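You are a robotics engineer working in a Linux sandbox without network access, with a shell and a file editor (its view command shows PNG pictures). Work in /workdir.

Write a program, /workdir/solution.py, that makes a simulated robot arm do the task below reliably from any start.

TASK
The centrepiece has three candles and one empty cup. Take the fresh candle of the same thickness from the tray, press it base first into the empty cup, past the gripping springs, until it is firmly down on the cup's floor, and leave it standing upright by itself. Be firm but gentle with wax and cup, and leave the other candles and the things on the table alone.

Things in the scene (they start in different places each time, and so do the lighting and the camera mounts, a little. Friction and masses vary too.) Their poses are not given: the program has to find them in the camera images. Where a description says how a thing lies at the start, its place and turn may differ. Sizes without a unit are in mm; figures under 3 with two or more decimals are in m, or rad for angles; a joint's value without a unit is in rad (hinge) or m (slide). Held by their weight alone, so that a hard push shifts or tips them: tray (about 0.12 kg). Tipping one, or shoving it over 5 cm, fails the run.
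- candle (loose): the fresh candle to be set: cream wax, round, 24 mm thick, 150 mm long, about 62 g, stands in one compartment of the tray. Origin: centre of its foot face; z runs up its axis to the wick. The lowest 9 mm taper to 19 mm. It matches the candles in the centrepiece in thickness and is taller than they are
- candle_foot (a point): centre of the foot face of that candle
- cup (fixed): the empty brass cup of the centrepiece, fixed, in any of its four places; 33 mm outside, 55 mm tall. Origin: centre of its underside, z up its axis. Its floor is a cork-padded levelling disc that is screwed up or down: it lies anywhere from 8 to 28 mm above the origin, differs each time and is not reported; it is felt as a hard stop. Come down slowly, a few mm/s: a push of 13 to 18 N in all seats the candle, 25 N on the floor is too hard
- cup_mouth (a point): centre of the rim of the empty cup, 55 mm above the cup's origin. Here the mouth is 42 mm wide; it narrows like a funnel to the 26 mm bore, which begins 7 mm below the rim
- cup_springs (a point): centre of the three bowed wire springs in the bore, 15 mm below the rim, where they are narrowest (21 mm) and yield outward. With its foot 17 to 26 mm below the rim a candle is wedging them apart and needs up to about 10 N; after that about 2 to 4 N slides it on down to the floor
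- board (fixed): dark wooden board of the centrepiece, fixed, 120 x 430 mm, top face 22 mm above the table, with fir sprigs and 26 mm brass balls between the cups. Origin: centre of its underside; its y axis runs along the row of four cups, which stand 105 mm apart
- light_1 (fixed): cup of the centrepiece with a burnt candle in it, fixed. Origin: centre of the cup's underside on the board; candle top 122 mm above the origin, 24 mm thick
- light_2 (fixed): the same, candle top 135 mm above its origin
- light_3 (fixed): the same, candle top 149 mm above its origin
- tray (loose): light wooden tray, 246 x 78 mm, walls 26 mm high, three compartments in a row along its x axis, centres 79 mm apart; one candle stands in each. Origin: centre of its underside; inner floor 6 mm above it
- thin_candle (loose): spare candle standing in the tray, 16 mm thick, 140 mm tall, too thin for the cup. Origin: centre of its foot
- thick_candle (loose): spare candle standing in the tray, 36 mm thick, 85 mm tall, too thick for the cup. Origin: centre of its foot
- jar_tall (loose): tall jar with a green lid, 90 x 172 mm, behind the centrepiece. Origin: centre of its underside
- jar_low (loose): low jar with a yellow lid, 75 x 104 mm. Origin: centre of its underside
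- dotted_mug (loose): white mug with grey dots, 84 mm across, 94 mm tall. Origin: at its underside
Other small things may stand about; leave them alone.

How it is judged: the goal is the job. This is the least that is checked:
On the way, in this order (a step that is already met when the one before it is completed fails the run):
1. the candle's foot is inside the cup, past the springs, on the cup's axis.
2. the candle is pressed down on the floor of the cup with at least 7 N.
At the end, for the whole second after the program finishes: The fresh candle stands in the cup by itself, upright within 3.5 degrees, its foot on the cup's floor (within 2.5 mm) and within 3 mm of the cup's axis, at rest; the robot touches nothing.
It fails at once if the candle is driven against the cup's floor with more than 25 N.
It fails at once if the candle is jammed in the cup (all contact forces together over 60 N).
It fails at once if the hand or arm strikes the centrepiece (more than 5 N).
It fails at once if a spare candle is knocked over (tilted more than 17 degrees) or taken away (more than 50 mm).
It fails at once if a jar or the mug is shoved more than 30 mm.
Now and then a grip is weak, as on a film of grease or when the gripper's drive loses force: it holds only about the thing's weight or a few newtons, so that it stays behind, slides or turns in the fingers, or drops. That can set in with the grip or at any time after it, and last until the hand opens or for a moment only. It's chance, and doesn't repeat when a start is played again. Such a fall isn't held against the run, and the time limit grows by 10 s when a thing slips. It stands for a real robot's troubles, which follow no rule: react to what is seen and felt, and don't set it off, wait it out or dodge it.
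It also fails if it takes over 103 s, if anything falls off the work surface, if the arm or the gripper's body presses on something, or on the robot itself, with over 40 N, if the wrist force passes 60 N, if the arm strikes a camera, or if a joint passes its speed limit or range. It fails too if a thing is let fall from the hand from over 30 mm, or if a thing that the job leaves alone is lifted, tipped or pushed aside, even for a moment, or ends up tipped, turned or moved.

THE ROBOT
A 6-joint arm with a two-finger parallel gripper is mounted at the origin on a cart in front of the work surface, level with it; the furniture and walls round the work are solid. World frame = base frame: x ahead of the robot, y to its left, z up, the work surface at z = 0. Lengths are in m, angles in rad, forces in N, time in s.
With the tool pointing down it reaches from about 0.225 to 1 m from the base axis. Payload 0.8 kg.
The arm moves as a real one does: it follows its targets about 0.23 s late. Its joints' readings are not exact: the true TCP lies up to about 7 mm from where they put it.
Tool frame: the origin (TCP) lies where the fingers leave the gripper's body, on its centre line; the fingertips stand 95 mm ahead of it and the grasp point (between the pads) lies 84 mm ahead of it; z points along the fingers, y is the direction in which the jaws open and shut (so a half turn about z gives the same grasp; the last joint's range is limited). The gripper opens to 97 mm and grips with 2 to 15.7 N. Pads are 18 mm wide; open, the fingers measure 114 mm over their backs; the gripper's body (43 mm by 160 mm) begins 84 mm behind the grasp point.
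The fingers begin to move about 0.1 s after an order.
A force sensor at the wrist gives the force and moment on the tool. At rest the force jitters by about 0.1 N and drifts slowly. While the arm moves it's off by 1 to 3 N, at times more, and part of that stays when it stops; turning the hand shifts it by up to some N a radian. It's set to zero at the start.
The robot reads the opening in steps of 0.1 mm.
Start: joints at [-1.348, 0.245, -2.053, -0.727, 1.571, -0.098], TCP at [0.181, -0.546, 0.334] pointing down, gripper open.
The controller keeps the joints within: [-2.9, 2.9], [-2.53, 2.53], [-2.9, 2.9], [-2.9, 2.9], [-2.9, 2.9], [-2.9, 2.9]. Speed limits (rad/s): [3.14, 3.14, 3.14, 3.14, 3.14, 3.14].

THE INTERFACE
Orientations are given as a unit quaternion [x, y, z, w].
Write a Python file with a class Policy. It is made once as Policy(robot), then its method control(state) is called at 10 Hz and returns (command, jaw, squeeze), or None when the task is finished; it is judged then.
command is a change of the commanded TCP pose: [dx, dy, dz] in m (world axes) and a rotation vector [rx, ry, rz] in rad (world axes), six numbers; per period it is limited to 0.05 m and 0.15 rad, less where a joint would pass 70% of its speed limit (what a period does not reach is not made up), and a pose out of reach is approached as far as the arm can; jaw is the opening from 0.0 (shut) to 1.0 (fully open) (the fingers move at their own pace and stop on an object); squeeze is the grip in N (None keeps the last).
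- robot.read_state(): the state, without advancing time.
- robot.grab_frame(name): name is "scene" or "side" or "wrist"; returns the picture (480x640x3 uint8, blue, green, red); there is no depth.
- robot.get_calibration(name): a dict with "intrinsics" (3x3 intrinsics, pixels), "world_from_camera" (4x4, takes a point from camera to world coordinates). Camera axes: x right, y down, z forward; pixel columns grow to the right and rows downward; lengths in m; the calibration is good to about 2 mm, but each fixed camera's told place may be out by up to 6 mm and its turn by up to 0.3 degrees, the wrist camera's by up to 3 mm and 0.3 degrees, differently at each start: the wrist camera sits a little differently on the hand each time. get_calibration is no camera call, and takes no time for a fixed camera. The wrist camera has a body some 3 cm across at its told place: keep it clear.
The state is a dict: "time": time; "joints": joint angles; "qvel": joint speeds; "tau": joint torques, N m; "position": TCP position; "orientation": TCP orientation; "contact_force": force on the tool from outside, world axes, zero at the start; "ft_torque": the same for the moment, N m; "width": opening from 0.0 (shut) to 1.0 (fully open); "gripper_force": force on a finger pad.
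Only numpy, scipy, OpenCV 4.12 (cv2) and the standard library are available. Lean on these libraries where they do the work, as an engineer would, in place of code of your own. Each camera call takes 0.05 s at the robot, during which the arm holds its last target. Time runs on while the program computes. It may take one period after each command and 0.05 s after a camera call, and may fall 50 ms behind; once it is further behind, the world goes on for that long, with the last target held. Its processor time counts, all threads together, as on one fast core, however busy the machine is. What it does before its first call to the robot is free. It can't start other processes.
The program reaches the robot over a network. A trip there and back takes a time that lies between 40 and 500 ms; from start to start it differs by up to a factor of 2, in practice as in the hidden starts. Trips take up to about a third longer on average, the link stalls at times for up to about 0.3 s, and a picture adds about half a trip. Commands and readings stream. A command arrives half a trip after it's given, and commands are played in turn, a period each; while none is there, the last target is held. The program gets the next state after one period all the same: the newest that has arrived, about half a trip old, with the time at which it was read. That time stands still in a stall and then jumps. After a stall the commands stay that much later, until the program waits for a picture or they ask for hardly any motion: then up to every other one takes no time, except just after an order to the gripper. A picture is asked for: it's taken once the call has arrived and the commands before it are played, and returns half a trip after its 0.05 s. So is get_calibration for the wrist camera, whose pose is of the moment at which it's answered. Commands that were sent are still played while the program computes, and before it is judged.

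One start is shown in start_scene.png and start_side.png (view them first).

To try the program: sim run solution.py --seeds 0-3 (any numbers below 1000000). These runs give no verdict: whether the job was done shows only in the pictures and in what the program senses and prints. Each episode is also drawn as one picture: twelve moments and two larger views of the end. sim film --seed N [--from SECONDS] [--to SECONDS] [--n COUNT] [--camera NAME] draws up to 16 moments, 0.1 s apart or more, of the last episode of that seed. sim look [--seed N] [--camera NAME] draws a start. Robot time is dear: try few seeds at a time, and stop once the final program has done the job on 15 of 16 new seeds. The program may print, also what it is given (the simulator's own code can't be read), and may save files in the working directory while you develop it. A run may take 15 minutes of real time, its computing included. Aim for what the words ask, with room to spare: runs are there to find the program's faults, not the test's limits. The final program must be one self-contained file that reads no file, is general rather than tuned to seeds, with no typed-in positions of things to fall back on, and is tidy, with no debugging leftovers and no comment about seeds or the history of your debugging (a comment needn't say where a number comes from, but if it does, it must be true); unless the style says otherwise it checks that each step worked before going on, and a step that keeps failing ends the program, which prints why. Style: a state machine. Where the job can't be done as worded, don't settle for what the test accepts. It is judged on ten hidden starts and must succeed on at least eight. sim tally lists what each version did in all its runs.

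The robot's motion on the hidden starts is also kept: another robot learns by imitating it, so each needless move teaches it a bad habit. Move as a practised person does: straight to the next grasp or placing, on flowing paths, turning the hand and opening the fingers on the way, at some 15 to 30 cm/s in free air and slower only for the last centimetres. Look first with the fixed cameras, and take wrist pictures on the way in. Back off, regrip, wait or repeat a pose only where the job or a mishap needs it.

```bash
cd /workdir; ls -la; sim --help; nproc; python3 --version
```

View /workdir/start_scene.png

View /workdir/start_side.png

```text
total 880
drwxr-xr-x  3 agent agent   4096 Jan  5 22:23 .
drwxr-xr-x 23 root  root    4096 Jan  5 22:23 ..
drwxr-xr-x  2 agent agent   4096 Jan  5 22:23 pics
-rw-r--r--  1 agent agent 449362 Jan  1  1970 start_scene.png
-rw-r--r--  1 agent agent 438105 Jan  1  1970 start_side.png
usage: sim [-h] {run,look,film,tally} ...

positional arguments:
  {run,look,film,tally}

options:
  -h, --help            show this help message and exit
4
Python 3.13.15
```

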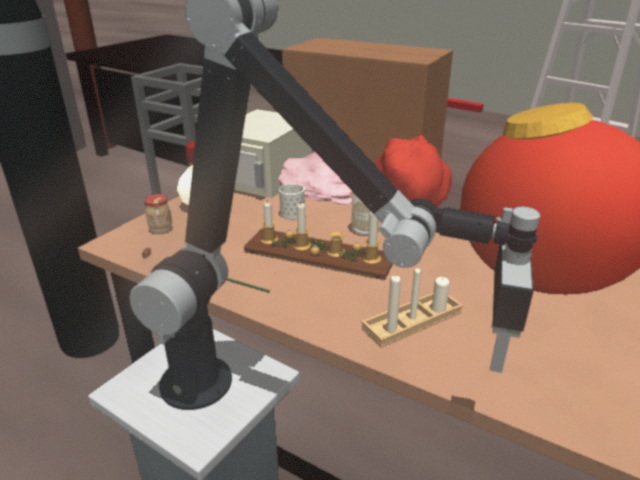

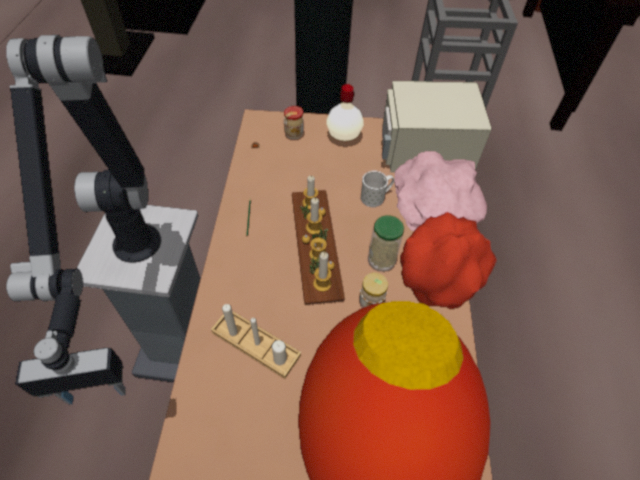

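```bash
cd /workdir; for c in run look film tally; do sim $c --help; done; sim look --seed 1; sim look --seed 2 --camera wrist; ls pics
```

```text
usage: sim run [-h] [--seeds SEEDS] [--film] program

positional arguments:
  program

options:
  -h, --help     show this help message and exit
  --seeds SEEDS
  --film
usage: sim look [-h] [--seed SEED] [--camera CAMERA]

options:
  -h, --help       show this help message and exit
  --seed SEED
  --camera CAMERA
usage: sim film [-h] [--seed SEED] [--from START] [--to STOP] [--n N]
                [--camera CAMERA]

options:
  -h, --help       show this help message and exit
  --seed SEED
  --from START
  --to STOP
  --n N
  --camera CAMERA
usage: sim tally [-h] [program]

positional arguments:
  program

options:
  -h, --help  show this help message and exit
picture: /workdir/pics/look_1.png
picture: /workdir/pics/look_2.png
look_1.png
look_2.png
```

View /workdir/pics/look_1.png

View /workdir/pics/look_2.png

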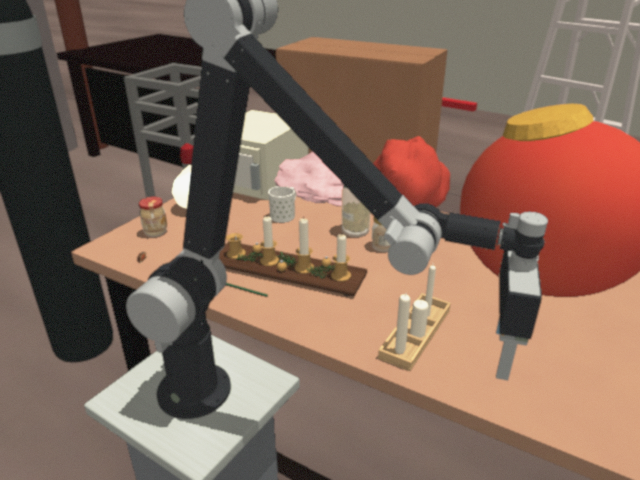

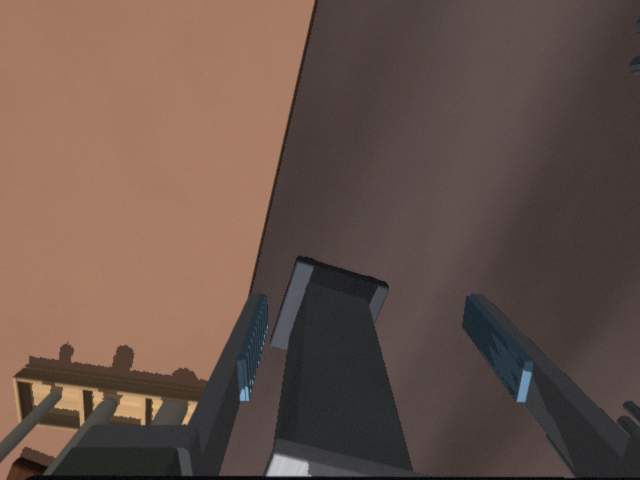

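```bash
cd /workdir; mkdir -p data; cat > probe.py <<'E'
import numpy as np, cv2, pickle, os, time
class Policy:
    def __init__(s, robot):
        s.r=robot
    def control(s, st):
        d={'state':st}
        for n in ['scene','side','wrist']:
            d[n]=s.r.grab_frame(n); d[n+'_cal']=s.r.get_calibration(n)
            print(n, s.r.read_state()['time'])
        np.set_printoptions(precision=4,suppress=True)
        print(st)
        for n in ['scene','side','wrist']: print(d[n+'_cal'])
        f='/workdir/data/p_%d.pkl'%time.time_ns(); print(f)
        pickle.dump(d,open(f,'wb'))
        return None
E
time sim run probe.py --seeds 0-1; ls data pics
```

```text
seed 0: ran (2.13 s)
  peaks (forces smoothed over 0.04 s; joint_speed as a share of its limit): {'wrist_N': 0.01, 'joint_speed': 0.0}
  printed:
    scene 0.1667
    side 0.4083
    wrist 0.7667
    {'time': 0.0, 'joints': array([-1.3484,  0.2458, -2.0532, -0.7262,  1.5708, -0.0984]), 'qvel': array([ 0.0016, -0.0009, -0.0033, -0.0007, -0.0026, -0.0002]), 'tau': array([  0.0503, -18.3248,   7.9508,  -1.5532,  -0.0126,   0.0254]), 'position': array([ 0.1812, -0.5453,  0.3331]), 'orientation': array([ 0.811 , -0.5851, -0.0008, -0.0007]), 'contact_force': array([0., 0., 0.]), 'ft_torque': array([-0.0001, -0.0007,  0.0004]), 'gripper_force': 0.0, 'width': 0.9996375310687654}
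    {'intrinsics': array([[538.9634,   0.    , 322.0219],
           [  0.    , 538.9634, 236.9145],
           [  0.    ,   0.    ,   1.    ]]), 'world_from_camera': array([[ 0.5433, -0.4339,  0.7187, -0.537 ],
           [-0.839 , -0.2513,  0.4825, -0.6867],
           [-0.0288, -0.8652, -0.5006,  0.8217],
           [ 0.    ,  0.    ,  0.    ,  1.    ]])}
    {'intrinsics': array([[478.4606,   0.    , 314.2725],
           [  0.    , 478.4606, 239.1365],
           [  0.    ,   0.    ,   1.    ]]), 'world_from_camera': array([[ 0.9974,  0.0481, -0.0545,  0.6186],
           [ 0.0712, -0.7998,  0.596 , -0.7993],
           [-0.0149, -0.5983, -0.8011,  1.2048],
           [ 0.    ,  0.    ,  0.    ,  1.    ]])}
    {'intrinsics': array([[347.3913,   0.    , 319.5739],
           [  0.    , 347.3913, 238.2797],
           [  0.    ,   0.    ,   1.    ]]), 'world_from_camera': array([[-0.9487, -0.3013, -0.0954,  0.2276],
           [-0.316 ,  0.9038,  0.2885, -0.6171],
           [-0.0007,  0.3039, -0.9527,  0.3899],
           [ 0.    ,  0.    ,  0.    ,  1.    ]])}
    /workdir/data/p_1799187856983433101.pkl
seed 1: ran (2.27 s)
  peaks (forces smoothed over 0.04 s; joint_speed as a share of its limit): {'wrist_N': 0.01, 'joint_speed': 0.0}
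  printed:
    scene 0.1917
    side 0.4667
    wrist 0.8917
    {'time': 0.0, 'joints': array([-1.3484,  0.2458, -2.0532, -0.7262,  1.5708, -0.0984]), 'qvel': array([-0.0006,  0.0006, -0.0029,  0.0005,  0.0035,  0.0025]), 'tau': array([  0.064 , -18.4079,   7.9822,  -1.5437,   0.0575,   0.0591]), 'position': array([ 0.1812, -0.5453,  0.3331]), 'orientation': array([ 0.811 , -0.5851, -0.0008, -0.0007]), 'contact_force': array([0., 0., 0.]), 'ft_torque': array([0.0086, 0.0057, 0.0032]), 'gripper_force': 0.0, 'width': 0.9996375310687654}
    {'intrinsics': array([[538.9634,   0.    , 322.0219],
           [  0.    , 538.9634, 236.9145],
           [  0.    ,   0.    ,   1.    ]]), 'world_from_camera': array([[ 0.5541, -0.4156,  0.7213, -0.5208],
           [-0.8324, -0.2726,  0.4824, -0.6683],
           [-0.0039, -0.8677, -0.497 ,  0.8244],
           [ 0.    ,  0.    ,  0.    ,  1.    ]])}
    {'intrinsics': array([[478.4606,   0.    , 314.2725],
           [  0.    , 478.4606, 239.1365],
           [  0.    ,   0.    ,   1.    ]]), 'world_from_camera': array([[ 0.9949,  0.0777, -0.064 ,  0.6362],
           [ 0.1004, -0.8117,  0.5754, -0.7943],
           [-0.0073, -0.5789, -0.8154,  1.228 ],
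           [ 0.    ,  0.    ,  0.    ,  1.    ]])}
    {'intrinsics': array([[347.3913,   0.    , 319.5739],
           [  0.    , 347.3913, 238.2797],
           [  0.    ,   0.    ,   1.    ]]), 'world_from_camera': array([[-0.9487, -0.3013, -0.0954,  0.2276],
           [-0.316 ,  0.9038,  0.2885, -0.617 ],
           [-0.0007,  0.3039, -0.9527,  0.3899],
           [ 0.    ,  0.    ,  0.    ,  1.    ]])}
    /workdir/data/p_1799187856643987011.pkl
2 run
data:
p_1799187856643987011.pkl
p_1799187856983433101.pkl

pics:
look_1.png
look_2.png

real	0m2.884s
user	0m0.022s
sys	0m0.004s
```

```bash
cd /workdir; mv data/p_1799187856983433101.pkl data/s0.pkl; mv data/p_1799187856643987011.pkl data/s1.pkl
cat > probe.py <<'E'
import numpy as np, cv2, pickle, os, time
class Policy:
    def __init__(s, robot):
        s.r=robot
    def control(s, st):
        d={'state':st}
        for n in ['scene','side','wrist']:
            d[n]=s.r.grab_frame(n); d[n+'_cal']=s.r.get_calibration(n)
        f='/workdir/data/p_%d.pkl'%time.time_ns(); print(f)
        pickle.dump(d,open(f,'wb'))
        return None
E
sim run probe.py --seeds 2-19 > out.txt; awk '/^seed/{s=$2; sub(":","",s); print s,$4} /pkl/{system("mv "$1" data/s"s".pkl")}' out.txt
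cat > m.py <<'E'
import pickle,cv2,numpy as np
D=[pickle.load(open(f'data/s{i}.pkl','rb')) for i in range(20)]
for n,(x0,x1,y0,y1) in dict(side=(150,450,130,430),scene=(180,520,150,400)).items():
    ims=[d[n][y0:y1,x0:x1] for d in D]
    cv2.imwrite(f'pics/m_{n}.png',np.vstack([np.hstack(ims[i*5:i*5+5]) for i in range(4)]))
from scipy.spatial.transform import Rotation as R
np.set_printoptions(precision=4,suppress=True)
for d in D[:5]:
    T=np.eye(4);T[:3,:3]=R.from_quat(d['state']['orientation']).as_matrix();T[:3,3]=d['state']['position']
    print(np.linalg.inv(T)@d['wrist_cal']['world_from_camera'])
print(T)
E
python3 m.py
```

View /workdir/pics/m_side.png

View /workdir/pics/m_scene.png

```text
2 (2.3
3 (2.19
4 (2.11
5 (2.15
6 (2.22
7 (2.07
8 (2.1
9 (1.93
10 (2.02
11 (2.34
12 (2.33
13 (1.93
14 (2.38
15 (1.97
16 (2.18
17 (2.02
18 (2.15
19 (2.38
[[ 0.0008 -0.9533 -0.3019  0.0826]
 [ 1.      0.0009 -0.0003 -0.0214]
 [ 0.0005 -0.3019  0.9533 -0.0569]
 [ 0.      0.      0.      1.    ]]
[[ 0.0008 -0.9533 -0.3019  0.0826]
 [ 1.      0.0009 -0.0003 -0.0214]
 [ 0.0005 -0.3019  0.9533 -0.0569]
 [ 0.      0.      0.      1.    ]]
[[ 0.0008 -0.9533 -0.3019  0.0826]
 [ 1.      0.0009 -0.0003 -0.0214]
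 [ 0.0005 -0.3019  0.9533 -0.0569]
 [ 0.      0.      0.      1.    ]]
[[ 0.0008 -0.9533 -0.3019  0.0826]
 [ 1.      0.0009 -0.0003 -0.0214]
 [ 0.0005 -0.3019  0.9533 -0.0569]
 [ 0.      0.      0.      1.    ]]
[[ 0.0008 -0.9533 -0.3019  0.0826]
 [ 1.      0.0009 -0.0003 -0.0214]
 [ 0.0005 -0.3019  0.9533 -0.0569]
 [ 0.      0.      0.      1.    ]]
[[ 0.3153 -0.949  -0.0005  0.1812]
 [-0.949  -0.3153  0.002  -0.5453]
 [-0.0021 -0.0002 -1.      0.3331]
 [ 0.      0.      0.      1.    ]]
```

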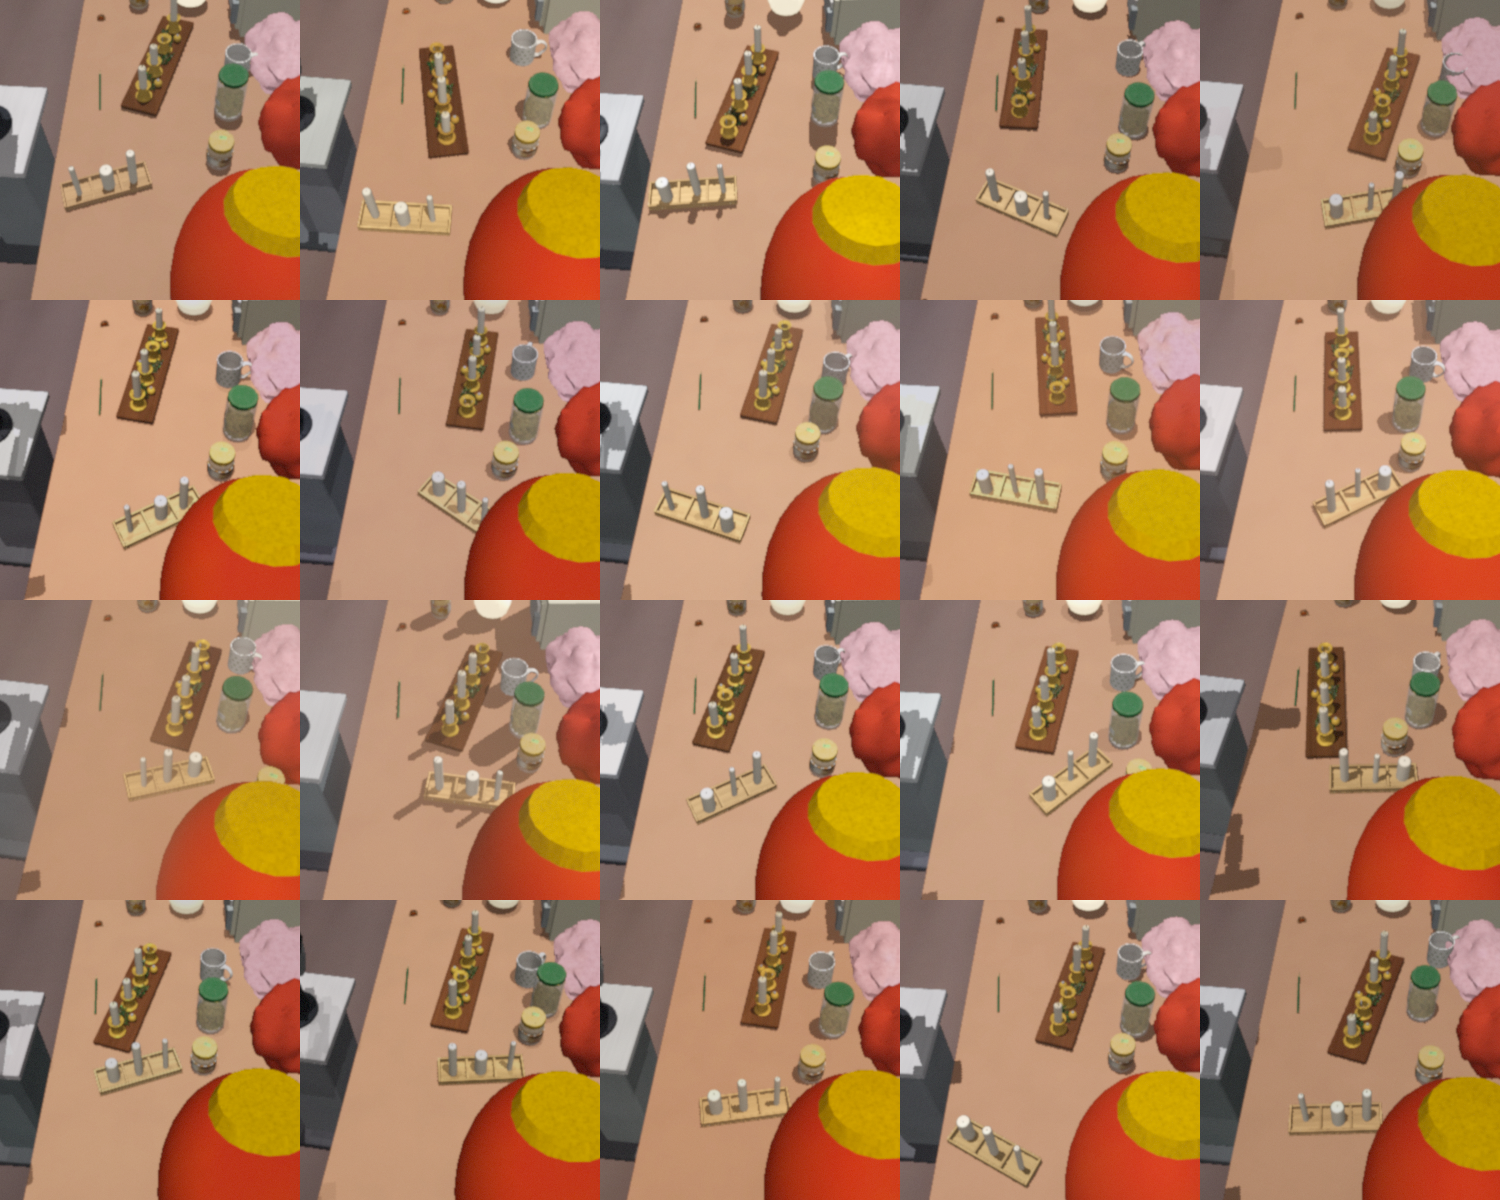

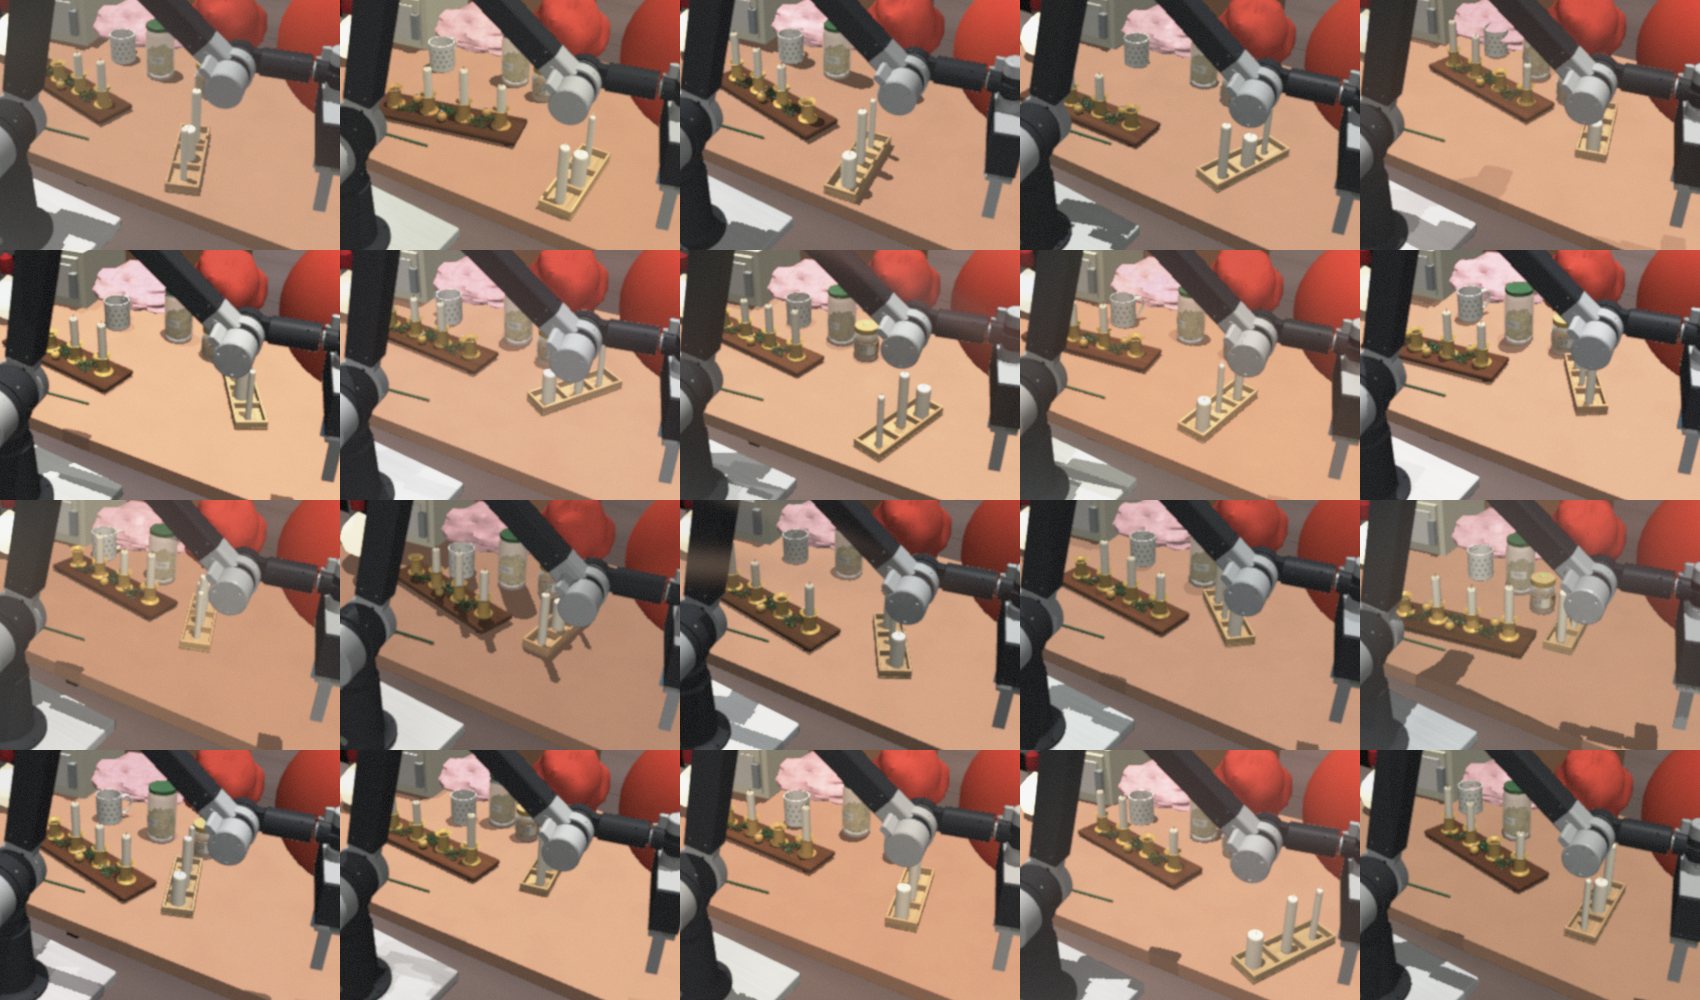

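```bash
cd /workdir; cat > m.py <<'E'
import pickle,cv2,numpy as np
D=[pickle.load(open(f'data/s{i}.pkl','rb')) for i in range(20)]
ims=[cv2.resize(D[i]['side'][130:390,220:420],None,fx=3,fy=3,interpolation=cv2.INTER_CUBIC) for i in (4,10,11,14,6,2)]
cv2.imwrite('pics/a.png',np.vstack([np.hstack(ims[:3]),np.hstack(ims[3:])]))
ims=[cv2.resize(d['wrist'],None,fx=.5,fy=.5) for d in D]
cv2.imwrite(f'pics/b.png',np.vstack([np.hstack(ims[i*5:i*5+5]) for i in range(4)]))
cv2.imwrite('pics/c.png',np.hstack([D[0]['scene'],D[0]['side']]))
E
python3 m.py
```

View /workdir/pics/a.png

View /workdir/pics/b.png

View /workdir/pics/c.png

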